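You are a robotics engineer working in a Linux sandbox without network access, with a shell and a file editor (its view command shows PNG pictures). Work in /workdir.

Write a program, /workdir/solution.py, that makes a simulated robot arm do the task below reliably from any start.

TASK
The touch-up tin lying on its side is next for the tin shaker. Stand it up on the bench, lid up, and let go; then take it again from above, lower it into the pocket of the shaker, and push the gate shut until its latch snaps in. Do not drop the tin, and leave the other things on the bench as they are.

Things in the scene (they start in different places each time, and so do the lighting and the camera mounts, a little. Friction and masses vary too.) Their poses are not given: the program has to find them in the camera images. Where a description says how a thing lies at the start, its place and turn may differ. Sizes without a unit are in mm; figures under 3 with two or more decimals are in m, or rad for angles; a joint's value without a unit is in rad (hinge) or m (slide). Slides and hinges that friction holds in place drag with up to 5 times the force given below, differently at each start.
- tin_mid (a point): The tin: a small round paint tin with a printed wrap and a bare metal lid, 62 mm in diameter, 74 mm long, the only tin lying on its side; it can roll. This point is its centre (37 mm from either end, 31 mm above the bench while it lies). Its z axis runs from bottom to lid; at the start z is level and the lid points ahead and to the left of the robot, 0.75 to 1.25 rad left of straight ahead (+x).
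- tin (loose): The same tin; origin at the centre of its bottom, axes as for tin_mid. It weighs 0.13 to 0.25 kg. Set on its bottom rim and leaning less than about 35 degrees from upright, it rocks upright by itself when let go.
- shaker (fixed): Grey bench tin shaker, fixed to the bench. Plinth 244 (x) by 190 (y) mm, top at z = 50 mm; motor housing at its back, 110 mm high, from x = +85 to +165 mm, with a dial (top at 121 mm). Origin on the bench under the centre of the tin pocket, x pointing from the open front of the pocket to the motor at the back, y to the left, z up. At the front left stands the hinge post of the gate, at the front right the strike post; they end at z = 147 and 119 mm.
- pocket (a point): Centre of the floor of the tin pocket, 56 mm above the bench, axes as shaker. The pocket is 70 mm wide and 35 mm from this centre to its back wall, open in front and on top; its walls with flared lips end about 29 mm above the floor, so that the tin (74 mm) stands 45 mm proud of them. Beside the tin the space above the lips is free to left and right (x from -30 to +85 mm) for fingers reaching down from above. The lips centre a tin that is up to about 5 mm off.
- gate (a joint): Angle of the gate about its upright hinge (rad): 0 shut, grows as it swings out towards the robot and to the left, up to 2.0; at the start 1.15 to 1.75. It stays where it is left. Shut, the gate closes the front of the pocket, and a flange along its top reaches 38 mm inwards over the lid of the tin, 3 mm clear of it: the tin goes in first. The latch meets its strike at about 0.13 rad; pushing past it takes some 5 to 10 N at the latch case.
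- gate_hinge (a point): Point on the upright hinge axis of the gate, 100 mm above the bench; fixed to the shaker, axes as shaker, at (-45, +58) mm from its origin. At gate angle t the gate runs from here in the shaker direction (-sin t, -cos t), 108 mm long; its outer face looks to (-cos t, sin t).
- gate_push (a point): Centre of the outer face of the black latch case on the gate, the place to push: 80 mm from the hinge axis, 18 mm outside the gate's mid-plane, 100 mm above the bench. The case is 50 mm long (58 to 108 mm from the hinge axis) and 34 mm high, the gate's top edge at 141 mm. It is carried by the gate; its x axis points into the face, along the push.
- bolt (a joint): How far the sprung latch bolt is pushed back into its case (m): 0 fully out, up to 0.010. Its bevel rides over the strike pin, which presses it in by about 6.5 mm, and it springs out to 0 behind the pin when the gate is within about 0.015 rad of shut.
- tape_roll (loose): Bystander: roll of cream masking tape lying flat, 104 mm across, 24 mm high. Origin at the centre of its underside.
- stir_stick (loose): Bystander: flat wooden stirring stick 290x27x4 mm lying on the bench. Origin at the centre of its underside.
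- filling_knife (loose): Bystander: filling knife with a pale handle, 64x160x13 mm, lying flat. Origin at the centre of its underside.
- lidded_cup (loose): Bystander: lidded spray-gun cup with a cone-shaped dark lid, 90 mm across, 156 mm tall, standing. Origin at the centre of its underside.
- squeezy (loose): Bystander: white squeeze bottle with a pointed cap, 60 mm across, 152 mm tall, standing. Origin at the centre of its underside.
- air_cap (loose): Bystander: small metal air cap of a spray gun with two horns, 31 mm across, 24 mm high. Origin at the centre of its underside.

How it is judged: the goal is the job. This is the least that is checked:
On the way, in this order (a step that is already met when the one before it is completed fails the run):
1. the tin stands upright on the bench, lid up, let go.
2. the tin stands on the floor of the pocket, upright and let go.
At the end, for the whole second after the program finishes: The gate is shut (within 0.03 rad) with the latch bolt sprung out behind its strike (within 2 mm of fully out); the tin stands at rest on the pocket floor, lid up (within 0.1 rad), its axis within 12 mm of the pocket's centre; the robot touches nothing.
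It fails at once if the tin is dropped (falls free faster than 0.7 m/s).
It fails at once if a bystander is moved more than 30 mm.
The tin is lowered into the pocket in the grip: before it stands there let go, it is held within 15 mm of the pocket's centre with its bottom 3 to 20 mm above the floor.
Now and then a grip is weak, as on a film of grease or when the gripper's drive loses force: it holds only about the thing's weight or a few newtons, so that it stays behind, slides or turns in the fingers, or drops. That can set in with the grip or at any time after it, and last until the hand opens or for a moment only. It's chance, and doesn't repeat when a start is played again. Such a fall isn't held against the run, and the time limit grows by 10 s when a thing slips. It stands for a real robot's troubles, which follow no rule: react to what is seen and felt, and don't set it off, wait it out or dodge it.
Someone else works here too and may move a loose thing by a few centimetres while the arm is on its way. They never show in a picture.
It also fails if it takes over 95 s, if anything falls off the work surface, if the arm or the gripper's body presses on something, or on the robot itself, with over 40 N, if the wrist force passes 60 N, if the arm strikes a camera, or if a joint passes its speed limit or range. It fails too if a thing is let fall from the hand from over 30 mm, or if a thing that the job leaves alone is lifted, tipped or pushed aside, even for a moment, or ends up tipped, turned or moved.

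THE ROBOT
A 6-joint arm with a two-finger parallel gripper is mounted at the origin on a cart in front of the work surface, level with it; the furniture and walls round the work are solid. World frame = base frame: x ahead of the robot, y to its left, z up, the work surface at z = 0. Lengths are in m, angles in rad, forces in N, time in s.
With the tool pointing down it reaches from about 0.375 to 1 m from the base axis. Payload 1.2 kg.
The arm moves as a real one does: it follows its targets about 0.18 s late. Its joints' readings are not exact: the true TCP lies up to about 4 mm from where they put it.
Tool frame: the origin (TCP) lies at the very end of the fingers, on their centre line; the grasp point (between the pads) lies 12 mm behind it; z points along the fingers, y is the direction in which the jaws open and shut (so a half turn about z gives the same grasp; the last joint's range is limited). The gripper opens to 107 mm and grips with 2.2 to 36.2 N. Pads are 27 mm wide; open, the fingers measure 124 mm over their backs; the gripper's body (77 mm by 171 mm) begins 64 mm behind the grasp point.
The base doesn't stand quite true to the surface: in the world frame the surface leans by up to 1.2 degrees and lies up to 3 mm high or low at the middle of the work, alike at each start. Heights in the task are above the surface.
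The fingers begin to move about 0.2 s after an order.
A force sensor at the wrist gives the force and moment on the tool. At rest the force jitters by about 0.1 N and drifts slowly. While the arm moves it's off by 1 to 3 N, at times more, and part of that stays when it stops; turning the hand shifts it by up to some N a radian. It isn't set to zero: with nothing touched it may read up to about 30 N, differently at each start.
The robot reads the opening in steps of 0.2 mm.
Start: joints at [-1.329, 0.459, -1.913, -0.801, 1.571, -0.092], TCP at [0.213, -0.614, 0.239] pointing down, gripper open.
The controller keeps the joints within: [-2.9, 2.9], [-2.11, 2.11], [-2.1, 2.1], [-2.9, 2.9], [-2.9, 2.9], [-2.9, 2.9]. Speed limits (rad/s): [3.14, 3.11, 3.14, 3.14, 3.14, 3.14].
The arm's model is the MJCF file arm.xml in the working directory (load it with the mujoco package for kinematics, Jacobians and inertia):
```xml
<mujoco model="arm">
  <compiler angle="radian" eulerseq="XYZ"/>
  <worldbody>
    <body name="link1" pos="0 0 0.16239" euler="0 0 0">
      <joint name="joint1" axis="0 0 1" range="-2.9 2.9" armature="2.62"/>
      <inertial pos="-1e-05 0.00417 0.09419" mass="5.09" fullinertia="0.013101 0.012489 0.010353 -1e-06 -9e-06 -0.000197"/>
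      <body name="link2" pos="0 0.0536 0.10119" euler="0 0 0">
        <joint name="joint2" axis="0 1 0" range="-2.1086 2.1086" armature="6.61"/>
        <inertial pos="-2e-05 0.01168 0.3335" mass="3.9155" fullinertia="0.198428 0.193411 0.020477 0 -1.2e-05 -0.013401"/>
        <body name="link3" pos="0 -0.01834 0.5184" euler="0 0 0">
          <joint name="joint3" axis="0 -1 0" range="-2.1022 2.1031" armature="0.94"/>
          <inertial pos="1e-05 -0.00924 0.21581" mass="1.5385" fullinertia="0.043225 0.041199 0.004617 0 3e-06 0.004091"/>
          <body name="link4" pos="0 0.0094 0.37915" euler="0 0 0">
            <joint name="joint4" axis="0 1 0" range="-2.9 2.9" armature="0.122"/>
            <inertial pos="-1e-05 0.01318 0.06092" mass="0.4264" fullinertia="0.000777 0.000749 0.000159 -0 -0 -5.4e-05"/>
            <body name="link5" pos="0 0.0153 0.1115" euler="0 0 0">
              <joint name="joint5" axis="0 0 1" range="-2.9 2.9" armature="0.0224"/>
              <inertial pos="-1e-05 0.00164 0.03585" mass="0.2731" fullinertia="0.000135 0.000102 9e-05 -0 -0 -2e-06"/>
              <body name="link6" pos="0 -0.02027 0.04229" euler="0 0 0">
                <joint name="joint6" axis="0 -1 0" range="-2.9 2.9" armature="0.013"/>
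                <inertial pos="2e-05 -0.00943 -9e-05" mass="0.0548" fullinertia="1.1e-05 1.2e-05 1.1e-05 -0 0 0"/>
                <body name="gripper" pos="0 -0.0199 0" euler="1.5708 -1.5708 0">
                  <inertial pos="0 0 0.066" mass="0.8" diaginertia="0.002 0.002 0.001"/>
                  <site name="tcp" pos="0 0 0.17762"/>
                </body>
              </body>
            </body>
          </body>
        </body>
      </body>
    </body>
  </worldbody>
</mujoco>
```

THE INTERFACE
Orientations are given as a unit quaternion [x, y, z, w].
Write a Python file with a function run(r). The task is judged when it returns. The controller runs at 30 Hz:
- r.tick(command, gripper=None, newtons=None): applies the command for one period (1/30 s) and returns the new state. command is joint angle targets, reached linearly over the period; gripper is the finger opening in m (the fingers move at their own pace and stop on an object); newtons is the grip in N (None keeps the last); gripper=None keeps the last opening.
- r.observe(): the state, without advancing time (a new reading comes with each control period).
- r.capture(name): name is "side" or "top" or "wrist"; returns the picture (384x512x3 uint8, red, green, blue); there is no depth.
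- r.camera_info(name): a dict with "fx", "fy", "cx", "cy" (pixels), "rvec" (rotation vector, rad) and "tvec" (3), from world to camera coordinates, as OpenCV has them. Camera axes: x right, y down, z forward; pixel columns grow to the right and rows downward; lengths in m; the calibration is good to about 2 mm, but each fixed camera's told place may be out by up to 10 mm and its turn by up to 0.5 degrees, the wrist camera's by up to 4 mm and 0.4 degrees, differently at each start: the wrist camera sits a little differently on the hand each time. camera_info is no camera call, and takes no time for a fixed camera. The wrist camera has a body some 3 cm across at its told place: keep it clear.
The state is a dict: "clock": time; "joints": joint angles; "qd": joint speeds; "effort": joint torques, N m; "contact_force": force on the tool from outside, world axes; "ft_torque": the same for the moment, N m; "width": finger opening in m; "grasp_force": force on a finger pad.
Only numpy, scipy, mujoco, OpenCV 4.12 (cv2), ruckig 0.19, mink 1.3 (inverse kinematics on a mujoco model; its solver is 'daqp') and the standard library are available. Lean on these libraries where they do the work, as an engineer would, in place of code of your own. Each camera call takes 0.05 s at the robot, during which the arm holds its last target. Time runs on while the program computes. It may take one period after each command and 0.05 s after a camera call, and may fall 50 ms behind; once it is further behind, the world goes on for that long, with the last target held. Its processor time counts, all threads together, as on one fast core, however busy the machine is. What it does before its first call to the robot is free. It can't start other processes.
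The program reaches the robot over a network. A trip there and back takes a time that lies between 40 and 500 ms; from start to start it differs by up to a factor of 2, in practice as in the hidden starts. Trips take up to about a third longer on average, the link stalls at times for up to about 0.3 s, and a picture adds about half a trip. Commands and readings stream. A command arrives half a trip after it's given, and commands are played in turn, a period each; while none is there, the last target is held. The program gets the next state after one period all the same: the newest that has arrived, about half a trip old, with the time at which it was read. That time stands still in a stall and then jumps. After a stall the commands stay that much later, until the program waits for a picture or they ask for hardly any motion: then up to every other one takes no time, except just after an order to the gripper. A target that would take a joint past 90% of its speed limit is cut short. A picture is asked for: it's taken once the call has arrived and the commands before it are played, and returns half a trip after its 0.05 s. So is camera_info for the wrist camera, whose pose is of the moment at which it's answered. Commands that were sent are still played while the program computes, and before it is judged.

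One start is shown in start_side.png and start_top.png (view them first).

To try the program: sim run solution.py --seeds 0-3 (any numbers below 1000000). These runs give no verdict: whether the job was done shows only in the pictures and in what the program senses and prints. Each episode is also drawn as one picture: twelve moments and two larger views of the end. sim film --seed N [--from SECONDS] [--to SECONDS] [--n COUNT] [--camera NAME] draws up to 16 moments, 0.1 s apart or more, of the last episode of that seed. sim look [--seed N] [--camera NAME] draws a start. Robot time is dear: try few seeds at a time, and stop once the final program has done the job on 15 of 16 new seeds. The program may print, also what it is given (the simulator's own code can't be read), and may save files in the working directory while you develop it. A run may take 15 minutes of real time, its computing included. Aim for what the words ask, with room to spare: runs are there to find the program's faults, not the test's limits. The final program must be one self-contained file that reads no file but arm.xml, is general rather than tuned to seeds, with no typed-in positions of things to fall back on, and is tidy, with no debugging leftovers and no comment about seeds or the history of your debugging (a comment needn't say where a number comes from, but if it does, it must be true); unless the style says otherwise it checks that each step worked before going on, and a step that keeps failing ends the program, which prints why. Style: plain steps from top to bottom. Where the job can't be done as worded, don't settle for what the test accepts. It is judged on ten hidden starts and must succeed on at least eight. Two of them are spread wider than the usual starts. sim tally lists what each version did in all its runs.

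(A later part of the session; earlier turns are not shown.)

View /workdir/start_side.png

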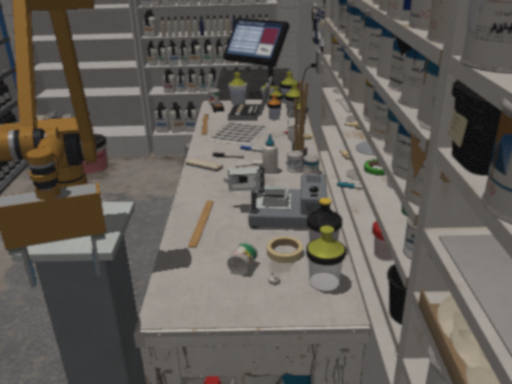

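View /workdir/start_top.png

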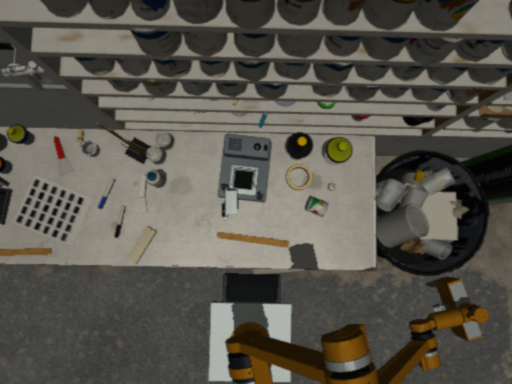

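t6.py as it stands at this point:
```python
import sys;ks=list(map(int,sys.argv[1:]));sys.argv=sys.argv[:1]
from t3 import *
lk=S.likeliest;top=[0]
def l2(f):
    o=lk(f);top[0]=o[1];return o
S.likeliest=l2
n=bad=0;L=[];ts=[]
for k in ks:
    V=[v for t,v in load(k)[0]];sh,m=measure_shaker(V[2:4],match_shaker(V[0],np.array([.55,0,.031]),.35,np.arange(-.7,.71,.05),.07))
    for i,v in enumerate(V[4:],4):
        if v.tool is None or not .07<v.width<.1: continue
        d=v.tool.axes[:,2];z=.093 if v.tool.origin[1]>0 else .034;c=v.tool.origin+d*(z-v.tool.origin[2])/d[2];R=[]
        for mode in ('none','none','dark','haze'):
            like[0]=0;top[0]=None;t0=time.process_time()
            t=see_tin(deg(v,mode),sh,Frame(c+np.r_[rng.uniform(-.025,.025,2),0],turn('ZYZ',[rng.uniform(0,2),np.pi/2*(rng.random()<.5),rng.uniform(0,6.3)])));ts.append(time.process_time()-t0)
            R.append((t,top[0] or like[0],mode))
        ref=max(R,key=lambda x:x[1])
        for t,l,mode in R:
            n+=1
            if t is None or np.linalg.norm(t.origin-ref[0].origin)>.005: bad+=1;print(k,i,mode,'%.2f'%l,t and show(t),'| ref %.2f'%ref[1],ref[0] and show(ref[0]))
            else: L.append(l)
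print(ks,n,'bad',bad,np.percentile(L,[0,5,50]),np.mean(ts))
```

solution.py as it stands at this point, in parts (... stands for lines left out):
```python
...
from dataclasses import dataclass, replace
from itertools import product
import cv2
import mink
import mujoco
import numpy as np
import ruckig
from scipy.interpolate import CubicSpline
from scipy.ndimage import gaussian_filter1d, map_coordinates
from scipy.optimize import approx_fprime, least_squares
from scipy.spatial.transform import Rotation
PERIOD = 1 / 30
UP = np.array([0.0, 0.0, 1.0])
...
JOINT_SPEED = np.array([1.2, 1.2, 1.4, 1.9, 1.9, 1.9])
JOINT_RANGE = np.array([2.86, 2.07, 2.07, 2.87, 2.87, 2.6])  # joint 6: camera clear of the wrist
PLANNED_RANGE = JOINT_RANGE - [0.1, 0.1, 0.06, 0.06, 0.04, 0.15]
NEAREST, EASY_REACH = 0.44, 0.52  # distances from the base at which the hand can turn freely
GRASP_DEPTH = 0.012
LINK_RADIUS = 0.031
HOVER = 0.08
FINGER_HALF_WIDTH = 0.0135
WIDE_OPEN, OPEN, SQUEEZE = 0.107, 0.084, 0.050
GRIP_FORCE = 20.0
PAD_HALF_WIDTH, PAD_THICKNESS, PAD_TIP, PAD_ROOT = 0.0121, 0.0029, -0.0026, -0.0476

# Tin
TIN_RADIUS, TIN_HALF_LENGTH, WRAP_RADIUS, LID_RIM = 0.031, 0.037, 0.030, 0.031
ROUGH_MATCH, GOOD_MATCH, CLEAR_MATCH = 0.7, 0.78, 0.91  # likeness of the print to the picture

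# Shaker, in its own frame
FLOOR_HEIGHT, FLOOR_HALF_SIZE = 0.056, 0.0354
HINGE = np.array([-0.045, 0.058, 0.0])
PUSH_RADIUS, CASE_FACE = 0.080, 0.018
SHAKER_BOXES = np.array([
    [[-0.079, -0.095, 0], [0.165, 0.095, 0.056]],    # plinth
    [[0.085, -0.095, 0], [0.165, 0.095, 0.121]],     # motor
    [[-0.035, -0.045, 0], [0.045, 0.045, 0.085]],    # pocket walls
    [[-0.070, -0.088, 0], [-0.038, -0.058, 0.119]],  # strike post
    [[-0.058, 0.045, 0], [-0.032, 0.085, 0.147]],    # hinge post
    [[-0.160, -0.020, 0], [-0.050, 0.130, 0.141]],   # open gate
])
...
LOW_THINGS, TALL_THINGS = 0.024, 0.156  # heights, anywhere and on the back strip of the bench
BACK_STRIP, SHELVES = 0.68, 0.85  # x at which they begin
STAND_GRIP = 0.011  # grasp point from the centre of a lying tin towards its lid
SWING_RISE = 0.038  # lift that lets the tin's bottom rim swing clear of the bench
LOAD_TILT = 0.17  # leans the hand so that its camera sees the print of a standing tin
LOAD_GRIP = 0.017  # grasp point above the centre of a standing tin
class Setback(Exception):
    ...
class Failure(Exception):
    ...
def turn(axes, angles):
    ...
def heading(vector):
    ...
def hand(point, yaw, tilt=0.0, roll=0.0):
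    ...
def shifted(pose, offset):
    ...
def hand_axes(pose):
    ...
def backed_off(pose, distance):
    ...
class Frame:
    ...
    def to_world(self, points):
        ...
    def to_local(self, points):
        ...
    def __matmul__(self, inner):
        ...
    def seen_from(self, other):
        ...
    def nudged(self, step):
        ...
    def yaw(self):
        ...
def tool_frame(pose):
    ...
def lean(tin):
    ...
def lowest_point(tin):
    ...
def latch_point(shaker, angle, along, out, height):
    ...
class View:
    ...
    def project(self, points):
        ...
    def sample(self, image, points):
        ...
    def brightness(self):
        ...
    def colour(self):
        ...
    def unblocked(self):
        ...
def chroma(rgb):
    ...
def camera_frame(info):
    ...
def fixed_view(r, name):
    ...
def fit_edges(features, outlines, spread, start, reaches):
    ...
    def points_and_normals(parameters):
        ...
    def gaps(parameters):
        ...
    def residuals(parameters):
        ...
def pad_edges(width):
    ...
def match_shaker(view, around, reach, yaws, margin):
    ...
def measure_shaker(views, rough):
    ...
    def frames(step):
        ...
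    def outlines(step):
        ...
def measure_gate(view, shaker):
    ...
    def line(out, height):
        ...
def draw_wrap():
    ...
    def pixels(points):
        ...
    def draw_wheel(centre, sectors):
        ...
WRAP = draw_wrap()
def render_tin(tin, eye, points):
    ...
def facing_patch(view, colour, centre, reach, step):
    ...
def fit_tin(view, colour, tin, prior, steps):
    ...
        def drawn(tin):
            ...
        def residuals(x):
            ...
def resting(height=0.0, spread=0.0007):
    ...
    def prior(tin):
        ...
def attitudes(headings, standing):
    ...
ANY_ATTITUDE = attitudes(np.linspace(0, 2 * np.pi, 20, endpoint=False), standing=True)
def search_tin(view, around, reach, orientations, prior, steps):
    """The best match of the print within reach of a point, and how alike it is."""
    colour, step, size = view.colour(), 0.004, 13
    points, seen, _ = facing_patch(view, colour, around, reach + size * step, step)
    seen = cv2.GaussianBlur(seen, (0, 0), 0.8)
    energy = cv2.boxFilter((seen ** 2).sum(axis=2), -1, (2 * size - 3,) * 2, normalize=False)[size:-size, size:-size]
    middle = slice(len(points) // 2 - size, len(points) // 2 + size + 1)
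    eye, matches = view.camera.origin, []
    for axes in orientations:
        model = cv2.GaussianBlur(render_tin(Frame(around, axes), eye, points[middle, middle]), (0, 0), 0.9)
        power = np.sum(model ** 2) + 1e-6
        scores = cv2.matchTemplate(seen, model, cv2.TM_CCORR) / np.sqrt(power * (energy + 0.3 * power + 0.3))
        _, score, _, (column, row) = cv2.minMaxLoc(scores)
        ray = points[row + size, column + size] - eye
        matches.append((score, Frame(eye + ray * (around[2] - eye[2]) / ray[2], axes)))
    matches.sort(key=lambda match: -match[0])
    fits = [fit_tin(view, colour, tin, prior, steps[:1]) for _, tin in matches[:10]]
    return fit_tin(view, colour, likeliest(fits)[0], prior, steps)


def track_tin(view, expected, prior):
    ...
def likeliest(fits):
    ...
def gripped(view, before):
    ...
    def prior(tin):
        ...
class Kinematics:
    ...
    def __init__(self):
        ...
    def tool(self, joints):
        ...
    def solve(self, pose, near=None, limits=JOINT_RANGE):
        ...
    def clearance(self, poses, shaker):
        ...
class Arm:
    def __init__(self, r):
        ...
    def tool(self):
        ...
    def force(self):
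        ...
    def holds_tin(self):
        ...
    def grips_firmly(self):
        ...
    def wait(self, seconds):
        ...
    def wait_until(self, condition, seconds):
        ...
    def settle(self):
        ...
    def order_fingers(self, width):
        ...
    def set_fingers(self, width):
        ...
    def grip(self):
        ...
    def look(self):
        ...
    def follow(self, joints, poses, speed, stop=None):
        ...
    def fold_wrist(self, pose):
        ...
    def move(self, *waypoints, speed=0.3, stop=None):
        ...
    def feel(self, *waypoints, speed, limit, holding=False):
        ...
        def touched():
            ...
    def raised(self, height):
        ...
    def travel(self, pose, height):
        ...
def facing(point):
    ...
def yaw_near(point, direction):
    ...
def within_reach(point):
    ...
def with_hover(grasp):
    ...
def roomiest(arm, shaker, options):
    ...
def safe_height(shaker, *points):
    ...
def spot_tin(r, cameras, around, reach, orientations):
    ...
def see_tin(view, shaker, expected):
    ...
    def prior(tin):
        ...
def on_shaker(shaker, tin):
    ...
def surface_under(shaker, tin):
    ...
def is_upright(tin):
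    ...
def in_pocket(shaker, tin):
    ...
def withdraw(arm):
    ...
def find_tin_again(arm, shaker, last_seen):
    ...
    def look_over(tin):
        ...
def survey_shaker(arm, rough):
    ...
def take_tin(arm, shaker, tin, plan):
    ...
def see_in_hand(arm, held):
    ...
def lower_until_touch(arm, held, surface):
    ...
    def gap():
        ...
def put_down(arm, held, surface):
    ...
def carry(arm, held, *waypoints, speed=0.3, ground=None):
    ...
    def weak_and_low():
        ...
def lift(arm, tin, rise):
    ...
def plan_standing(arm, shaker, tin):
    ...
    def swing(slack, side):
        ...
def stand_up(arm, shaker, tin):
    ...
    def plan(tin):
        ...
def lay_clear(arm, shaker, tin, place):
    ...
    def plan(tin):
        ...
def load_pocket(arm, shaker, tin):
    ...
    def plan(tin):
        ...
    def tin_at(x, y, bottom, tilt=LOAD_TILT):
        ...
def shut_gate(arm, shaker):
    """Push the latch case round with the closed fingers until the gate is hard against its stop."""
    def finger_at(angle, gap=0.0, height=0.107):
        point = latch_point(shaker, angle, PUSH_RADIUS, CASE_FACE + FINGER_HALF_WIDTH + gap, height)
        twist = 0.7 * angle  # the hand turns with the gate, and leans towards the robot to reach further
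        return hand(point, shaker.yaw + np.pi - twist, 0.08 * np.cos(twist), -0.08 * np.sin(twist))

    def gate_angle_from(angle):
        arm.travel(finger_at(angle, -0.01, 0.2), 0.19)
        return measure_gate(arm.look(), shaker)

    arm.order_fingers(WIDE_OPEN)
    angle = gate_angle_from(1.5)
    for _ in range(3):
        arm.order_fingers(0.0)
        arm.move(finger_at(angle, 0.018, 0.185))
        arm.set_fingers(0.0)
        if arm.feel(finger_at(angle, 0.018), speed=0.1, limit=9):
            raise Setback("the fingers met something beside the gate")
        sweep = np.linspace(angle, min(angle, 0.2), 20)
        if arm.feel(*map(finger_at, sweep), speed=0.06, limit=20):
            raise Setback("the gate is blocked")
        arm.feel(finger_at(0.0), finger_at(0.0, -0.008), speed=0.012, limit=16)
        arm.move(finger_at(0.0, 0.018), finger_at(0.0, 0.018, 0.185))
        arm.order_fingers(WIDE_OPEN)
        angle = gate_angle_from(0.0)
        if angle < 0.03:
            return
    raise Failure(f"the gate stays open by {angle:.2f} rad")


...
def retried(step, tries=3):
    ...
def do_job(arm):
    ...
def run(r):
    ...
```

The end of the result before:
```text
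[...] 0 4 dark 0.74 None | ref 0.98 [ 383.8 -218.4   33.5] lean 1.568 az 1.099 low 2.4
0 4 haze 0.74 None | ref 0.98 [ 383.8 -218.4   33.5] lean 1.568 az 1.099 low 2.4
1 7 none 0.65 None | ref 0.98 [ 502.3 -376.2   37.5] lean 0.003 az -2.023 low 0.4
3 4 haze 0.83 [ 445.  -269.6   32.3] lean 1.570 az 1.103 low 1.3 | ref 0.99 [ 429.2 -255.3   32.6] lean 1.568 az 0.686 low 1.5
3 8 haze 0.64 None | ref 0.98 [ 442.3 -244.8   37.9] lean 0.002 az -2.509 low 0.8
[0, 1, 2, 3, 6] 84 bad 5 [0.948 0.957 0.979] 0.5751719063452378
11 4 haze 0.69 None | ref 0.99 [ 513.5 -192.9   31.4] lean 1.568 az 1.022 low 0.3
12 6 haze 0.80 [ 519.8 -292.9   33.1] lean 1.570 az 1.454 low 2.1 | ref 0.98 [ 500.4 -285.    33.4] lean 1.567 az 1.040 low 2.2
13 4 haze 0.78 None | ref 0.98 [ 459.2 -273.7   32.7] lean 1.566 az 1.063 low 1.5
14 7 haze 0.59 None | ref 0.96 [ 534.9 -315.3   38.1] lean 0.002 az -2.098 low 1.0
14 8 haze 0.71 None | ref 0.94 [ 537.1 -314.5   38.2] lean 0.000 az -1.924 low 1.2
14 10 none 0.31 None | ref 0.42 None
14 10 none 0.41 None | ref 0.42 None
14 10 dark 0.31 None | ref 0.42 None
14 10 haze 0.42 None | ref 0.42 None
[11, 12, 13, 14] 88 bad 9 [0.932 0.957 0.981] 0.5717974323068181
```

```bash
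cd /workdir; python - <<'E'
s=open('solution.py').read()
def rep(a,b):
    global s
    assert s.count(a)==1,(a,s.count(a));s=s.replace(a,b)
rep("seen = cv2.GaussianBlur(seen, (0, 0), 0.8)","seen = cv2.GaussianBlur(seen, (0, 0), 1.3)")
rep("points[middle, middle]), (0, 0), 0.9)","points[middle, middle]), (0, 0), 1.35)")
rep("(energy + 0.3 * power + 0.3)","(energy + 0.05 * power + 0.1)")
rep("0.7, 0.78, 0.91","0.7, 0.84, 0.91")
open('solution.py','w').write(s)
E
export OMP_NUM_THREADS=1; (python t6.py 0 1 2 3 6 & python t6.py 7 8 9 10 & python t6.py 11 12 13 14 & python t6.py 15 16 17; wait) | cut -c1-150
```

```text
7 7 none 0.66 None | ref 0.98 [ 574.5 -398.5   38.2] lean 0.003 az -2.205 low 1.1
7 7 dark 0.66 None | ref 0.98 [ 574.5 -398.5   38.2] lean 0.003 az -2.205 low 1.1
10 4 haze 0.70 None | ref 0.98 [ 425.8 -284.8   32.4] lean 1.568 az 0.772 low 1.3
10 8 haze 0.83 None | ref 0.90 [ 395.4 -299.5   38. ] lean 0.000 az -2.088 low 1.0
[7, 8, 9, 10] 76 bad 4 [0.878 0.921 0.973] 0.560960788342105
16 8 none 0.67 None | ref 0.97 [ 521.  -286.    38.6] lean 0.001 az -2.227 low 1.6
[15, 16, 17] 84 bad 1 [0.868 0.935 0.968] 0.5587263991785714
1 7 none 0.63 None | ref 0.98 [ 502.3 -376.2   37.5] lean 0.003 az -2.023 low 0.4
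3 8 haze 0.64 None | ref 0.98 [ 442.3 -244.8   37.8] lean 0.002 az -2.546 low 0.7
[0, 1, 2, 3, 6] 84 bad 2 [0.95  0.957 0.98 ] 0.5765831948333335
14 7 haze 0.59 None | ref 0.96 [ 534.9 -315.3   38.1] lean 0.002 az -2.098 low 1.0
14 8 haze 0.71 None | ref 0.94 [ 537.1 -314.5   38.2] lean 0.000 az -1.924 low 1.2
14 10 none 0.39 None | ref 0.43 None
14 10 none 0.43 None | ref 0.43 None
14 10 dark 0.37 None | ref 0.43 None
14 10 haze 0.42 None | ref 0.43 None
[11, 12, 13, 14] 88 bad 6 [0.935 0.96  0.98 ] 0.5738159856136368
```

```bash
cd /workdir; python - <<'E'
s=open('solution.py').read()
def rep(a,b):
    global s
    assert s.count(a)==1,(a,s.count(a));s=s.replace(a,b)
rep("0.7, 0.84, 0.91","0.7, 0.82, 0.91")
rep('''        arm.travel(finger_at(angle, -0.01, 0.2), 0.19)
''','''        arm.move(arm.raised(0.18))
        arm.order_fingers(WIDE_OPEN)
        arm.travel(finger_at(angle, -0.01, 0.2), 0.19)
''')
rep("    arm.order_fingers(WIDE_OPEN)\n    angle = gate_angle_from(1.5)","    angle = gate_angle_from(1.5)")
rep("        arm.order_fingers(WIDE_OPEN)\n        angle = gate_angle_from(0.0)\n        if angle < 0.03:","        angle = gate_angle_from(0.0)\n        if angle < LATCHED:")
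rep("PUSH_RADIUS, CASE_FACE = 0.080, 0.018\n","PUSH_RADIUS, CASE_FACE = 0.080, 0.018\nLATCHED = 0.015  # gate angle within which the bolt springs out\n")
open('solution.py','w').write(s)
E
cat solution.py; awk 'length>120' solution.py
```

```text
"""Stand the touch-up tin up, load it into the shaker and latch the gate.

The top camera finds the shaker and the tin roughly. The wrist camera, calibrated on the
finger pads, then measures the pocket (by its black floor), the tin (by its coloured print,
which shadows do not hide) and the gate (by its black latch case).

A hand pose is (x, y, z, yaw, tilt, roll): the grasp point, the heading of the camera's side
of the hand, how far the hand leans to that side, and how far it is rolled about the heading.
"""
from dataclasses import dataclass, replace
from itertools import product

import cv2
import mink
import mujoco
import numpy as np
import ruckig
from scipy.interpolate import CubicSpline
from scipy.ndimage import gaussian_filter1d, map_coordinates
from scipy.optimize import approx_fprime, least_squares
from scipy.spatial.transform import Rotation

PERIOD = 1 / 30
UP = np.array([0.0, 0.0, 1.0])

# Arm and hand
JOINT_SPEED = np.array([1.2, 1.2, 1.4, 1.9, 1.9, 1.9])
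JOINT_RANGE = np.array([2.86, 2.07, 2.07, 2.87, 2.87, 2.6])  # joint 6: camera clear of the wrist
PLANNED_RANGE = JOINT_RANGE - [0.1, 0.1, 0.06, 0.06, 0.04, 0.15]
NEAREST, EASY_REACH = 0.44, 0.52  # distances from the base at which the hand can turn freely
GRASP_DEPTH = 0.012
LINK_RADIUS = 0.031
HOVER = 0.08
FINGER_HALF_WIDTH = 0.0135
WIDE_OPEN, OPEN, SQUEEZE = 0.107, 0.084, 0.050
GRIP_FORCE = 20.0
PAD_HALF_WIDTH, PAD_THICKNESS, PAD_TIP, PAD_ROOT = 0.0121, 0.0029, -0.0026, -0.0476

# Tin
TIN_RADIUS, TIN_HALF_LENGTH, WRAP_RADIUS, LID_RIM = 0.031, 0.037, 0.030, 0.031
ROUGH_MATCH, GOOD_MATCH, CLEAR_MATCH = 0.7, 0.82, 0.91  # likeness of the print to the picture

# Shaker, in its own frame
FLOOR_HEIGHT, FLOOR_HALF_SIZE = 0.056, 0.0354
HINGE = np.array([-0.045, 0.058, 0.0])
PUSH_RADIUS, CASE_FACE = 0.080, 0.018
LATCHED = 0.015  # gate angle within which the bolt springs out
SHAKER_BOXES = np.array([
    [[-0.079, -0.095, 0], [0.165, 0.095, 0.056]],    # plinth
    [[0.085, -0.095, 0], [0.165, 0.095, 0.121]],     # motor
    [[-0.035, -0.045, 0], [0.045, 0.045, 0.085]],    # pocket walls
    [[-0.070, -0.088, 0], [-0.038, -0.058, 0.119]],  # strike post
    [[-0.058, 0.045, 0], [-0.032, 0.085, 0.147]],    # hinge post
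    [[-0.160, -0.020, 0], [-0.050, 0.130, 0.141]],   # open gate
])

# Space that the arm keeps out of when it leans the hand, whatever stands there
LOW_THINGS, TALL_THINGS = 0.024, 0.156  # heights, anywhere and on the back strip of the bench
BACK_STRIP, SHELVES = 0.68, 0.85  # x at which they begin

STAND_GRIP = 0.011  # grasp point from the centre of a lying tin towards its lid
SWING_RISE = 0.038  # lift that lets the tin's bottom rim swing clear of the bench
LOAD_TILT = 0.17  # leans the hand so that its camera sees the print of a standing tin
LOAD_GRIP = 0.017  # grasp point above the centre of a standing tin


class Setback(Exception):
    """A step did not work, but may if it is tried again."""


class Failure(Exception):
    """The job cannot be finished."""


# ---------------------------------------------------------------- geometry

def turn(axes, angles):
    return Rotation.from_euler(axes, angles).as_matrix()


def heading(vector):
    return np.arctan2(vector[1], vector[0])


def hand(point, yaw, tilt=0.0, roll=0.0):
    return np.array([*point, yaw, tilt, roll])


def shifted(pose, offset):
    return pose + np.r_[offset, 0, 0, 0]


def hand_axes(pose):
    return turn("ZXY", pose[[3, 5, 4]]) * [1, -1, -1]


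def backed_off(pose, distance):
    return shifted(pose, -distance * hand_axes(pose)[:, 2])


@dataclass
class Frame:
    origin: np.ndarray
    axes: np.ndarray

    def to_world(self, points):
        return self.origin + np.asarray(points) @ self.axes.T

    def to_local(self, points):
        return (np.asarray(points) - self.origin) @ self.axes

    def __matmul__(self, inner):
        return Frame(self.to_world(inner.origin), self.axes @ inner.axes)

    def seen_from(self, other):
        return Frame(other.to_local(self.origin), other.axes.T @ self.axes)

    def nudged(self, step):
        """Moved by step[:3] and turned about its origin by the rotation vector step[3:]."""
        return Frame(self.origin + step[:3], cv2.Rodrigues(step[3:])[0] @ self.axes)

    @property
    def yaw(self):
        return heading(self.axes[:, 0])


def tool_frame(pose):
    axes = hand_axes(pose)
    return Frame(pose[:3] + GRASP_DEPTH * axes[:, 2], axes)


def lean(tin):
    return np.arccos(np.clip(tin.axes[2, 2], -1, 1))


def lowest_point(tin):
    angle = lean(tin)
    return tin.origin[2] - TIN_HALF_LENGTH * abs(np.cos(angle)) - TIN_RADIUS * np.sin(angle)


def latch_point(shaker, angle, along, out, height):
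    """Point given along the gate from its hinge, outside its mid-plane and above the bench."""
    sin, cos = np.sin(angle), np.cos(angle)
    parts = np.broadcast_arrays(-along * sin - out * cos, -along * cos + out * sin, height)
    return shaker.to_world(HINGE + np.stack(parts, -1))


# ---------------------------------------------------------------- pictures

@dataclass
class View:
    image: np.ndarray
    lens: dict
    camera: Frame
    tool: Frame = None
    width: float = None

    def project(self, points):
        local = self.camera.to_local(points)
        focal, centre = [self.lens["fx"], self.lens["fy"]], [self.lens["cx"], self.lens["cy"]]
        return local[..., :2] / local[..., 2:] * focal + centre

    def sample(self, image, points):
        pixels = self.project(points).astype(np.float32)
        return cv2.remap(image, pixels, None, cv2.INTER_LINEAR)

    def brightness(self):
        return self.image.astype(np.float32).mean(axis=2)

    def colour(self):
        rgb = cv2.GaussianBlur(self.image.astype(np.float32), (0, 0), 0.6) + 4
        tint = np.median((rgb / rgb.mean(axis=2, keepdims=True))[::4, ::4], axis=(0, 1))
        return chroma(rgb / tint)

    def unblocked(self):
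        """1 where the picture is not filled by the fingers or the gripper's body."""
        mask = np.ones(self.image.shape[:2], np.float32)
        if self.tool is not None:
            inner, outer = self.width / 2 - 0.001, self.width / 2 + 0.012
            boxes = [((-0.015, 0.015), (side * inner, side * outer), (0.001, -0.07)) for side in (-1, 1)]
            for box in boxes + [((-0.024, 0.024), (-0.086, 0.086), (-0.094, -0.1))]:
                pixels = self.project(self.tool.to_world(list(product(*box))))
                cv2.fillConvexPoly(mask, cv2.convexHull(pixels.round().astype(np.int32)), 0)
        return mask


def chroma(rgb):
    """Two colour coordinates that are zero for grey, in light and in shadow alike."""
    share = rgb / rgb.sum(axis=-1, keepdims=True)
    return (share @ np.array([[1.5, 0.87], [-1.5, 0.87], [0, -1.74]])).astype(np.float32)


def camera_frame(info):
    rotation = cv2.Rodrigues(np.asarray(info["rvec"], float))[0]
    return Frame(-rotation.T @ info["tvec"], rotation.T)


def fixed_view(r, name):
    info = r.camera_info(name)
    return View(r.capture(name), info, camera_frame(info))


def fit_edges(features, outlines, spread, start, reaches):
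    """Find the parameters for which the pixel segments outlines(parameters) lie on edges.

    There is one outline for each feature image, and the feature rises to the right of each
    segment as seen in the picture. Each pass looks for edges within its reach, in pixels.
    Returns the parameters and, for each outline, the share of it that has an edge on it.
    """
    stations = np.linspace(0.12, 0.88, 28).reshape(4, 7, 1, 1)  # four stretches of each segment

    def points_and_normals(parameters):
        for outline in outlines(parameters):
            along = outline[:, 1] - outline[:, 0]
            yield outline[:, 0] + stations * along, along[:, ::-1] * [-1, 1] / np.linalg.norm(along, axis=1)[:, None]

    def gaps(parameters):
        return [((found - points.mean(axis=1)) * normals).sum(axis=-1).ravel()
                for found, (points, normals) in zip(edges, points_and_normals(parameters))]

    def residuals(parameters):
        gap = np.concatenate(gaps(parameters)) / (reach / 5)
        return np.r_[2 * gap / (1 + gap ** 2) ** 0.35, parameters / spread]

    parameters = start
    for reach in reaches:
        offsets, edges = np.arange(-reach, reach + 0.1, 0.125), []
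        for feature, (points, normals) in zip(features, points_and_normals(parameters)):
            probes = points + offsets[:, None, None, None, None] * normals
            profiles = map_coordinates(feature, [probes[..., 1], probes[..., 0]], order=1, mode="nearest")
            slopes = gaussian_filter1d(np.median(profiles, axis=2), 4 + reach / 2, axis=0, order=1, mode="nearest")
            edges.append(points.mean(axis=1) + offsets[slopes.argmax(axis=0)][..., None] * normals)
        parameters = least_squares(residuals, parameters, x_scale=spread, max_nfev=12).x
    return parameters, [np.mean(np.abs(gap) < 1.0) for gap in gaps(parameters)]


def pad_edges(width):
    """Edges of the two blue finger pads that the wrist camera sees, in the tool frame."""
    segments, x = [], PAD_HALF_WIDTH
    for side in (-1, 1):
        face, back = side * width / 2, side * (width / 2 + PAD_THICKNESS)
        rim = np.array([(x, face, PAD_TIP), (-x, face, PAD_TIP), (-x, face, PAD_ROOT),
                        (-x, back, PAD_ROOT), (x, back, PAD_ROOT), (x, back, PAD_TIP)])
        segments += [rim[[i, (i + 1) % 6][::-side]] for i in (0, 1, 3, 4, 5)]
    return np.array(segments)


# ---------------------------------------------------------------- seeing the shaker

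def match_shaker(view, around, reach, yaws, margin):
    """Match the black floor, its bright surround and `margin` of the plinth and bench."""
    step = 0.003
    size = round((0.05 + margin) / step)
    cells = np.arange(-size - round(reach / step), size + round(reach / step) + 1) * step
    grid = np.stack(np.meshgrid(cells, cells, [0.0], indexing="ij"), -1)[:, :, 0]
    plan = view.sample(np.log(view.brightness() + 20), grid + [*around[:2], FLOOR_HEIGHT])
    middle = slice(len(cells) // 2 - size, len(cells) // 2 + size + 1)
    matches = []
    for yaw in yaws:
        x, y, _ = np.moveaxis(grid[middle, middle] @ turn("z", yaw), -1, 0)
        ring = np.maximum(abs(x), abs(y))
        shade = np.select([ring < FLOOR_HALF_SIZE, ring < 0.052, (x > -0.079) & (abs(y) < 0.095)],
                          [0.0, 1.0, 0.65], 1.05).astype(np.float32)
        scores = cv2.matchTemplate(plan, cv2.GaussianBlur(shade, (0, 0), 1), cv2.TM_CCOEFF_NORMED)
        _, score, _, (column, row) = cv2.minMaxLoc(scores)
        matches.append((score, Frame(grid[row + size, column + size] + [*around[:2], 0], turn("z", yaw))))
    score, shaker = max(matches, key=lambda match: match[0])
    if score < 0.5:
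        raise Setback("the shaker is not in the picture")
    return shaker


def measure_shaker(views, rough):
    """The shaker's frame and the wrist camera's true place on the hand, fitted together.

    The views show the finger pads, and the edges of the pocket floor from different heights.
    """
    rough = match_shaker(views[0], rough.origin, 0.04, rough.yaw + np.array([-0.08, 0, 0.08]), 0.0)
    told = views[0].camera.seen_from(views[0].tool)
    corners = np.array([(1, 1, 0), (-1, 1, 0), (-1, -1, 0), (1, -1, 0)]) * FLOOR_HALF_SIZE + FLOOR_HEIGHT * UP
    floor_edges = np.stack([corners, np.roll(corners, -1, axis=0)], axis=1)
    coarse, fine = [], []
    for view in views:
        rgb, brightness = view.image.astype(np.float32) + 8, view.brightness()
        blueness = cv2.GaussianBlur(np.log(rgb[..., 2] / rgb[..., 0]), (0, 0), 0.8)
        rim = np.linspace(*floor_edges.transpose(1, 0, 2), 20)
        floor, surround = (view.sample(brightness, rough.to_world(rim * [scale, scale, 1])) for scale in (0.75, 1.2))
        black = np.median(floor)
        coarse += [blueness, brightness.clip(black, max(np.percentile(surround, 20), black + 8))]
        fine += [blueness, brightness]

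    def frames(step):
        return rough.nudged(np.r_[step[:3], 0, 0, step[3]]), told.nudged(step[4:])

    def outlines(step):
        shaker, mount = frames(step)
        for view in views:
            view = replace(view, camera=view.tool @ mount)
            yield view.project(view.tool.to_world(pad_edges(view.width)))
            yield view.project(shaker.to_world(floor_edges))

    spread = np.repeat([0.01, 0.002, 0.1, 0.002, 0.003], [2, 1, 1, 3, 3])
    step, _ = fit_edges(coarse, outlines, spread, np.zeros(10), (15, 9, 5, 3))
    step, support = fit_edges(fine, outlines, spread, step, (2, 2))
    if min(support) < 0.6 or abs(step[2]) > 0.01:
        raise Setback("the edges of the pocket floor or of the finger pads are not clear")
    return frames(step)


def measure_gate(view, shaker):
    """The gate angle at which the latch case's outline is darkest against what lies round it."""
    angles = np.arange(-0.15, 2.1, 0.003)[:, None]
    along = np.linspace(0.063, 0.103, 15)
    shade = np.log(view.brightness() + 15)

    def line(out, height):
        points = latch_point(shaker, angles, along, out, height)
        return np.median(view.sample(shade, points), axis=1), view.sample(view.unblocked(), points).mean(axis=1)

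    (behind, top, face, bottom, below), clear = zip(*(line(*place) for place in (
        (0.0015, 0.117), (0.004, 0.117), (0.017, 0.108), (0.015, 0.083), (0.0185, 0.083))))
    contrast = behind + below - top - bottom + np.minimum(behind, below) - np.max([top, face, bottom], axis=0)
    contrast = gaussian_filter1d(contrast * (np.min(clear, axis=0) > 0.9), 3)
    if contrast.max() < 0.6:
        raise Setback("the latch case is not in the picture")
    return angles[contrast.argmax(), 0]


# ---------------------------------------------------------------- seeing the tin

def draw_wrap():
    """Chroma of the tin's print, unrolled: 2 columns a degree, 4 rows a mm from the bottom."""
    white, splash, red, orange = (170, 170, 170), (32, 98, 64), (182, 39, 50), (210, 122, 35)
    wheel = [(101, 49, 128), (33, 103, 172), (63, 148, 66), (214, 190, 41), orange, red]
    wrap = np.full((296, 720, 3), white, np.uint8)

    def pixels(points):
        return np.round((np.array(points) + [0, 37]) * [2, 4]).astype(np.int32)

    def draw_wheel(centre, sectors):
        for sector in sectors:
            arc = np.radians(np.linspace(60 * sector, 60 * sector + 60, 10))
            edge = np.c_[65.3 * np.cos(arc), 15.6 * np.sin(arc)]
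            cv2.fillPoly(wrap, [pixels(np.r_[edge, 0.455 * edge[::-1]] + [centre, 0])], wheel[sector])

    draw_wheel(106.5, range(6))
    draw_wheel(285.3, (2, 3, 4))
    wrap[:, 593:] = white
    cv2.fillPoly(wrap, [pixels([
        (158, 29.3), (159, 25.7), (164, 23), (172, 20), (190, 16.7), (207, 12.5), (225, 7.3),
        (237, 5.7), (246, 2), (252, 0), (261, -2.5), (272, 3), (281, 7.5), (296, 10), (301, 10.8),
        (312, 8.5), (318, 7), (321, 2.6), (323, 10), (335, 15), (350, 20), (360, 26), (360, 29.3)])], splash)
< truncated lines 353-752 >
...* tilt + 0.2),
                 hand(within_reach([x, y, max(z, 0.135)]), heading(arm.pose) + 1.4))
    else:
        arm.move(arm.raised(min(z + 0.06, 0.17)))


def find_tin_again(arm, shaker, last_seen):
    """Let go, back away and look for the tin: with the wrist camera, then the fixed ones."""
    def look_over(tin):
        looks = ([backed_off(hand(within_reach(tin.origin), facing(tin.origin) - aside, tilt), 0.175)]
                 for tilt, aside in product((0.45, 0.25), (0, 0.7, 1.4)))
        (pose,), _ = roomiest(arm, shaker, looks)
        arm.travel(pose, 0.19)
        return see_tin(arm.look(), shaker, tin)

    if arm.holds_tin():
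        arm.feel(hand([*arm.pose[:2], 0.028], *arm.pose[3:]), speed=0.02, limit=4, holding=True)
    arm.set_fingers(OPEN)
    withdraw(arm)
    tin = look_over(last_seen)
    if tin is None:
        aside = turn("z", -1.1) @ [0.5, 0, 0.25]
        arm.travel(hand(aside, facing(aside)), 0.19)
        tin = look_over(spot_tin(arm.r, ("top", "side"), last_seen.origin * [1, 1, 0] + 0.034 * UP, 0.28, ANY_ATTITUDE))
    if tin is None:
        raise Setback("the wrist camera does not show the tin")
    return tin


def survey_shaker(arm, rough):
    """Measure the shaker and the camera's mount from two heights above the pocket."""
    views = []
    for height in (0.26, 0.185):
        arm.move(hand(rough.to_world([0.005, 0, height]), rough.yaw + np.pi, LOAD_TILT))
        views.append(arm.look())
    shaker, arm.mount = measure_shaker(views, rough)
    return shaker


# ---------------------------------------------------------------- handling the tin

def take_tin(arm, shaker, tin, plan):
    """Hover, look again until the tin is where the plan has it, and grip it.

    plan(tin) gives hand poses, the first of them the grasp. Returns the tin and those poses.
    """
    arm.order_fingers(OPEN)
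    poses = plan(tin)
    for _ in range(4):
        hover = backed_off(poses[0], HOVER)
        if np.linalg.norm(hover[:2] - arm.pose[:2]) < 0.05 and not on_shaker(shaker, tin):
            arm.move(hover)
        else:
            arm.travel(hover, safe_height(shaker, arm.pose, hover))
        seen = see_tin(arm.look(), shaker, tin)
        if seen is None or abs(lean(seen) - lean(tin)) > 0.6:
            raise Setback("the tin is not as it was last seen")
        tin, before, poses = seen, poses[0], plan(seen)
        if np.all(np.abs(poses[0] - before) < np.repeat([0.015, 0.25], 3)):
            break
    else:
        raise Setback("the tin does not stay in one place")
    if arm.feel(backed_off(poses[0], 0.06), poses[0], speed=0.05, limit=7):
        raise Setback("the fingers met something on the way to the tin")
    arm.grip()
    return tin, poses


def see_in_hand(arm, held):
    """Where the tin is in the hand now. It was last at `held`, in the tool frame."""
    view = arm.look()
    if not arm.holds_tin():
        raise Setback("the tin slipped out of the fingers")
    expected, prior = view.tool @ held, gripped(view, held)
    tin, likeness = track_tin(view, expected, prior)
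    if likeness < CLEAR_MATCH:
        slips = [expected.nudged(np.r_[drop * -UP, angle * view.tool.axes[:, 1]])
                 for drop, angle in product((0.0, 0.012, 0.024), np.linspace(-1.2, 1.2, 7))]
        colour = view.colour()
        found, _ = likeliest(fit_tin(view, colour, slip, prior, (0.006, 0.004)) for slip in slips)
        tin, likeness = likeliest([(tin, likeness), track_tin(view, found, prior)])
    if likeness < GOOD_MATCH:
        print("The tin is felt between the fingers but not made out; going on by touch.")
        return held
    return tin.seen_from(view.tool)


def lower_until_touch(arm, held, surface):
    """Lower the tin on to a surface at about this height. Returns how far above it it stopped."""
    def gap():
        return lowest_point(tool_frame(arm.pose) @ held) - surface

    near = shifted(arm.pose, min(0.008 - gap(), 0) * UP)
    if not arm.feel(near, speed=0.025, limit=6, holding=True):
        arm.feel(shifted(near, -0.016 * UP), speed=0.008, limit=3, holding=True)
    if not arm.holds_tin():
        raise Setback("the tin slipped out of the fingers")
    return gap()


def put_down(arm, held, surface):
    """Lower the tin until it touches and let go. Returns where it is left."""
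    lower_until_touch(arm, held, surface)
    arm.set_fingers(OPEN)
    return tool_frame(arm.pose) @ held


def carry(arm, held, *waypoints, speed=0.3, ground=None):
    """Move with the tin in the hand, then look at how it is held.

    If the grip weakens while the tin is still low over the ground, it is set down there.
    """
    def weak_and_low():
        return (ground is not None and not arm.grips_firmly()
                and lowest_point(tool_frame(arm.pose) @ held) < ground + 0.05)

    arrived = arm.move(*waypoints, speed=speed, stop=lambda: not arm.holds_tin() or weak_and_low())
    if not arm.holds_tin():
        raise Setback("the tin slipped out of the fingers")
    if not arrived:
        arm.settle()
        put_down(arm, held, ground)
        raise Setback("the grip went weak")
    return see_in_hand(arm, held)


def lift(arm, tin, rise):
    """Lift the gripped tin. If it slides or turns in the fingers, put it back for a new grip."""
    before, ground = tin.seen_from(tool_frame(arm.pose)), lowest_point(tin)
    held = carry(arm, before, shifted(arm.pose, rise * UP), speed=0.15, ground=ground)
    slide = np.linalg.norm((held.origin - before.origin)[[0, 2]])
    if slide > 0.009 or held.axes[:, 2] @ before.axes[:, 2] < np.cos(0.2):
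        put_down(arm, held, ground)
        raise Setback("the tin shifted in the fingers")
    return held


def plan_standing(arm, shaker, tin):
    """Poses for gripping the lying tin from its lid's side and for holding it upright, or None.

    The hand leans towards the lid to grip, and a quarter turn later leans the other way.
    """
    yaw = yaw_near(tin.origin, heading(tin.axes[:, 2]))
    centre = tin.origin + STAND_GRIP * tin.axes[:, 2]
    grasps = (with_hover(hand(centre, yaw, tilt, roll))
              for tilt, roll in product((0.5, 0.42, 0.34, 0.26), (0, -0.13, 0.13)))
    (grasp, _), grasp_room = roomiest(arm, shaker, grasps)
    lifted, place = shifted(grasp, SWING_RISE * UP), within_reach(centre)[:2]

    def swing(slack, side):
        angles = heading(centre) + side, grasp[4] - np.pi / 2 + slack
        return [*np.linspace(lifted, hand([*place, lifted[2]], *angles), 9),
                hand([*place, TIN_HALF_LENGTH + STAND_GRIP], *angles)]

    swings = (swing(slack, side) for slack, side in product((0, 0.1, 0.2), (1.0, 0.9, 0.8, 1.1)))
    (*_, upright, _), swing_room = roomiest(arm, shaker, swings)
    return (grasp, upright) if min(grasp_room, swing_room) > 0.005 else None


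def stand_up(arm, shaker, tin):
    """Grip the lying tin, turn it lid up, set it down and let go. Returns the standing tin."""
    def plan(tin):
        poses = plan_standing(arm, shaker, tin)
        if poses is None:
            raise Setback("there is no room to stand the tin up where it lies")
        return poses

    tin, (_, upright) = take_tin(arm, shaker, tin, plan)
    held = lift(arm, tin, SWING_RISE)
    held = carry(arm, held, upright)
    tin = put_down(arm, held, lowest_point(tin))
    arm.move(shifted(backed_off(arm.pose, 0.06), 0.03 * UP))
    tin = see_tin(arm.look(), shaker, tin)
    if tin is None or not is_upright(tin):
        raise Setback("the tin did not stay upright")
    withdraw(arm)
    return tin


def lay_clear(arm, shaker, tin, place):
    """Take the lying tin from above and lay it at a free place, turned so that it is easy to stand up."""
    def plan(tin):
        lid = heading(tin.axes[:, 2])
        grasps = (with_hover(hand(tin.origin + 0.003 * UP, yaw_near(tin.origin, lid + flip), tilt, roll))
                  for roll, tilt, flip in product((0, 0.2, -0.2), (0, 0.25, -0.25, 0.5, -0.5), (0, np.pi)))
        poses, room = roomiest(arm, shaker, grasps)
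        if room < 0.002:
            raise Failure("the tin lies where the hand cannot get at it")
        return poses

    tin, (grasp, _) = take_tin(arm, shaker, tin, plan)
    held = lift(arm, tin, 0.18 - grasp[2] if on_shaker(shaker, tin) else 0.035)
    flipped = np.cos(grasp[3] - heading(tin.axes[:, 2])) < 0
    over = hand([*place[:2], arm.pose[2]], heading(place) + 1.7 + np.pi * flipped, grasp[4])
    held = carry(arm, held, over, hand([*place[:2], 0.06], *over[3:]))
    tin = put_down(arm, held, shaker.origin[2])
    arm.move(backed_off(arm.pose, HOVER))
    return tin


def load_pocket(arm, shaker, tin):
    """Grip the standing tin from above, lower it into the pocket and let go."""
    square = shaker.yaw + np.pi

    def plan(tin):
        point = tin.origin + LOAD_GRIP * tin.axes[:, 2]
        yaws = yaw_near(point, square) + np.array([0, -0.5, 0.5, -1, 1, -1.5, 1.5])
        yaws = sorted(yaws, key=lambda yaw: np.cos(yaw - tin.yaw) > 0.6)  # the print's blank side last
        poses, room = roomiest(arm, shaker, (with_hover(hand(point, yaw, LOAD_TILT)) for yaw in yaws))
        if room < 0.002:
            raise Failure("the tin stands where the hand cannot get at it")
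        return poses

    def tin_at(x, y, bottom, tilt=LOAD_TILT):
        pose = hand(shaker.to_world([x, y, bottom + TIN_HALF_LENGTH]), square, tilt)
        return shifted(pose, pose[:3] - tool_frame(pose).to_world(held.origin))

    tin, _ = take_tin(arm, shaker, tin, plan)
    held = lift(arm, tin, 0.045 if on_shaker(shaker, tin) else 0.035)

    # Stay low over the bench, then come in from the right between the strike post and the motor.
    above = 0.110  # height of the tin's bottom: it clears the lips even if it slides in the fingers
    route = [tin_at(0, 0, above)]
    x, y, _ = shaker.to_local(tin.origin)
    if y < -0.2:
        route = [tin_at(np.clip(x, -0.12, -0.06), -0.2, 0.040), tin_at(-0.03, -0.16, above), tin_at(0.015, -0.115, above),
                 tin_at(0.015, -0.04, above)] + route
    elif np.hypot(x, y) > 0.02:
        route = [arm.raised(0.21), tin_at(0, 0, 0.155)] + route
    held = carry(arm, held, *route, ground=shaker.origin[2])

    # Hold the tin plumb over the pocket's centre, and lower it.
    lid = shaker.axes.T @ (tool_frame(arm.pose) @ held).axes[:, 2]
    arm.move(tin_at(0, 0, 0.096, LOAD_TILT + np.clip(np.arcsin(lid[0]), -0.15, 0.08)), speed=0.1)
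    arm.settle()
    floor = shaker.origin[2] + FLOOR_HEIGHT
    if lower_until_touch(arm, held, floor) > 0.013:
        held = see_in_hand(arm, held)
        if lowest_point(arm.tool() @ held) > floor + 0.013:
            held = carry(arm, held, arm.raised(arm.pose[2] + 0.03), speed=0.1)
            arm.move(tin_at(0, 0, 0.096), speed=0.1)
            if lower_until_touch(arm, held, floor) > 0.013:
                raise Failure("the tin does not go down into the pocket")
    arm.set_fingers(OPEN)
    tin = tool_frame(arm.pose) @ held
    arm.move(arm.raised(0.16), hand(shaker.to_world([-0.04, 0, 0.19]), square, LOAD_TILT))
    tin = see_tin(arm.look(), shaker, tin)
    if tin is None or not in_pocket(shaker, tin):
        raise Setback("the tin does not stand in the pocket")


# ---------------------------------------------------------------- the gate

def shut_gate(arm, shaker):
    """Push the latch case round with the closed fingers until the gate is hard against its stop."""
    def finger_at(angle, gap=0.0, height=0.107):
        point = latch_point(shaker, angle, PUSH_RADIUS, CASE_FACE + FINGER_HALF_WIDTH + gap, height)
        twist = 0.7 * angle  # the hand turns with the gate, and leans towards the robot to reach further
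        return hand(point, shaker.yaw + np.pi - twist, 0.08 * np.cos(twist), -0.08 * np.sin(twist))

    def gate_angle_from(angle):
        arm.move(arm.raised(0.18))
        arm.order_fingers(WIDE_OPEN)
        arm.travel(finger_at(angle, -0.01, 0.2), 0.19)
        return measure_gate(arm.look(), shaker)

    angle = gate_angle_from(1.5)
    for _ in range(3):
        arm.order_fingers(0.0)
        arm.move(finger_at(angle, 0.018, 0.185))
        arm.set_fingers(0.0)
        if arm.feel(finger_at(angle, 0.018), speed=0.1, limit=9):
            raise Setback("the fingers met something beside the gate")
        sweep = np.linspace(angle, min(angle, 0.2), 20)
        if arm.feel(*map(finger_at, sweep), speed=0.06, limit=20):
            raise Setback("the gate is blocked")
        arm.feel(finger_at(0.0), finger_at(0.0, -0.008), speed=0.012, limit=16)
        arm.move(finger_at(0.0, 0.018), finger_at(0.0, 0.018, 0.185))
        angle = gate_angle_from(0.0)
        if angle < LATCHED:
            return
    raise Failure(f"the gate stays open by {angle:.2f} rad")


# ---------------------------------------------------------------- the job

def retried(step, tries=3):
    for _ in range(tries):
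        try:
            return step()
        except Setback as setback:
            print(f"Setback: {setback}.")
            reason = setback
    raise Failure(reason)


def do_job(arm):
    # 1. Find the shaker and the tin from above.
    middle = np.array([0.55, 0.0, TIN_RADIUS])
    rough = retried(lambda: match_shaker(fixed_view(arm.r, "top"), middle, 0.35, np.arange(-0.7, 0.71, 0.05), 0.07))
    lying = attitudes(np.linspace(-0.2, 2.2, 7), standing=False)
    tin = retried(lambda: spot_tin(arm.r, ["top"], middle - [0, 0.25, 0], 0.27, lying))
    free_place = np.minimum(tin.origin, [BACK_STRIP - 0.16, rough.origin[1] - 0.27, TIN_RADIUS])

    # 2. Measure the pocket with the wrist camera.
    arm.fold_wrist(hand(rough.to_world([-0.06, -0.05, 0.28]), rough.yaw + np.pi, LOAD_TILT))
    shaker = retried(lambda: survey_shaker(arm, rough))

    # 3. Stand the tin up and load it. After a setback, find it again and go on from how it is.
    for attempt in range(6):
        try:
            if attempt:
                tin = find_tin_again(arm, shaker, tin)
            if lean(tin) > 2.4:
                raise Failure("the tin has landed lid down")
            if lean(tin) > 0.6:
                if on_shaker(shaker, tin) or plan_standing(arm, shaker, tin) is None:
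                    tin = lay_clear(arm, shaker, tin, free_place)
                tin = stand_up(arm, shaker, tin)
            load_pocket(arm, shaker, tin)
            break
        except Setback as setback:
            print(f"Setback: {setback}.")
            tin = Frame(np.r_[arm.tool().origin[:2], TIN_HALF_LENGTH], tin.axes)
    else:
        raise Failure("the tin could not be loaded")

    # 4. Shut the gate.
    retried(lambda: shut_gate(arm, shaker), tries=2)


def run(r):
    try:
        do_job(Arm(r))
        print("Done: the tin stands in the pocket and the gate is latched.")
    except Failure as failure:
        print(f"Stopped: {failure}.")
        route = [tin_at(np.clip(x, -0.12, -0.06), -0.2, 0.040), tin_at(-0.03, -0.16, above), tin_at(0.015, -0.115, above),
```

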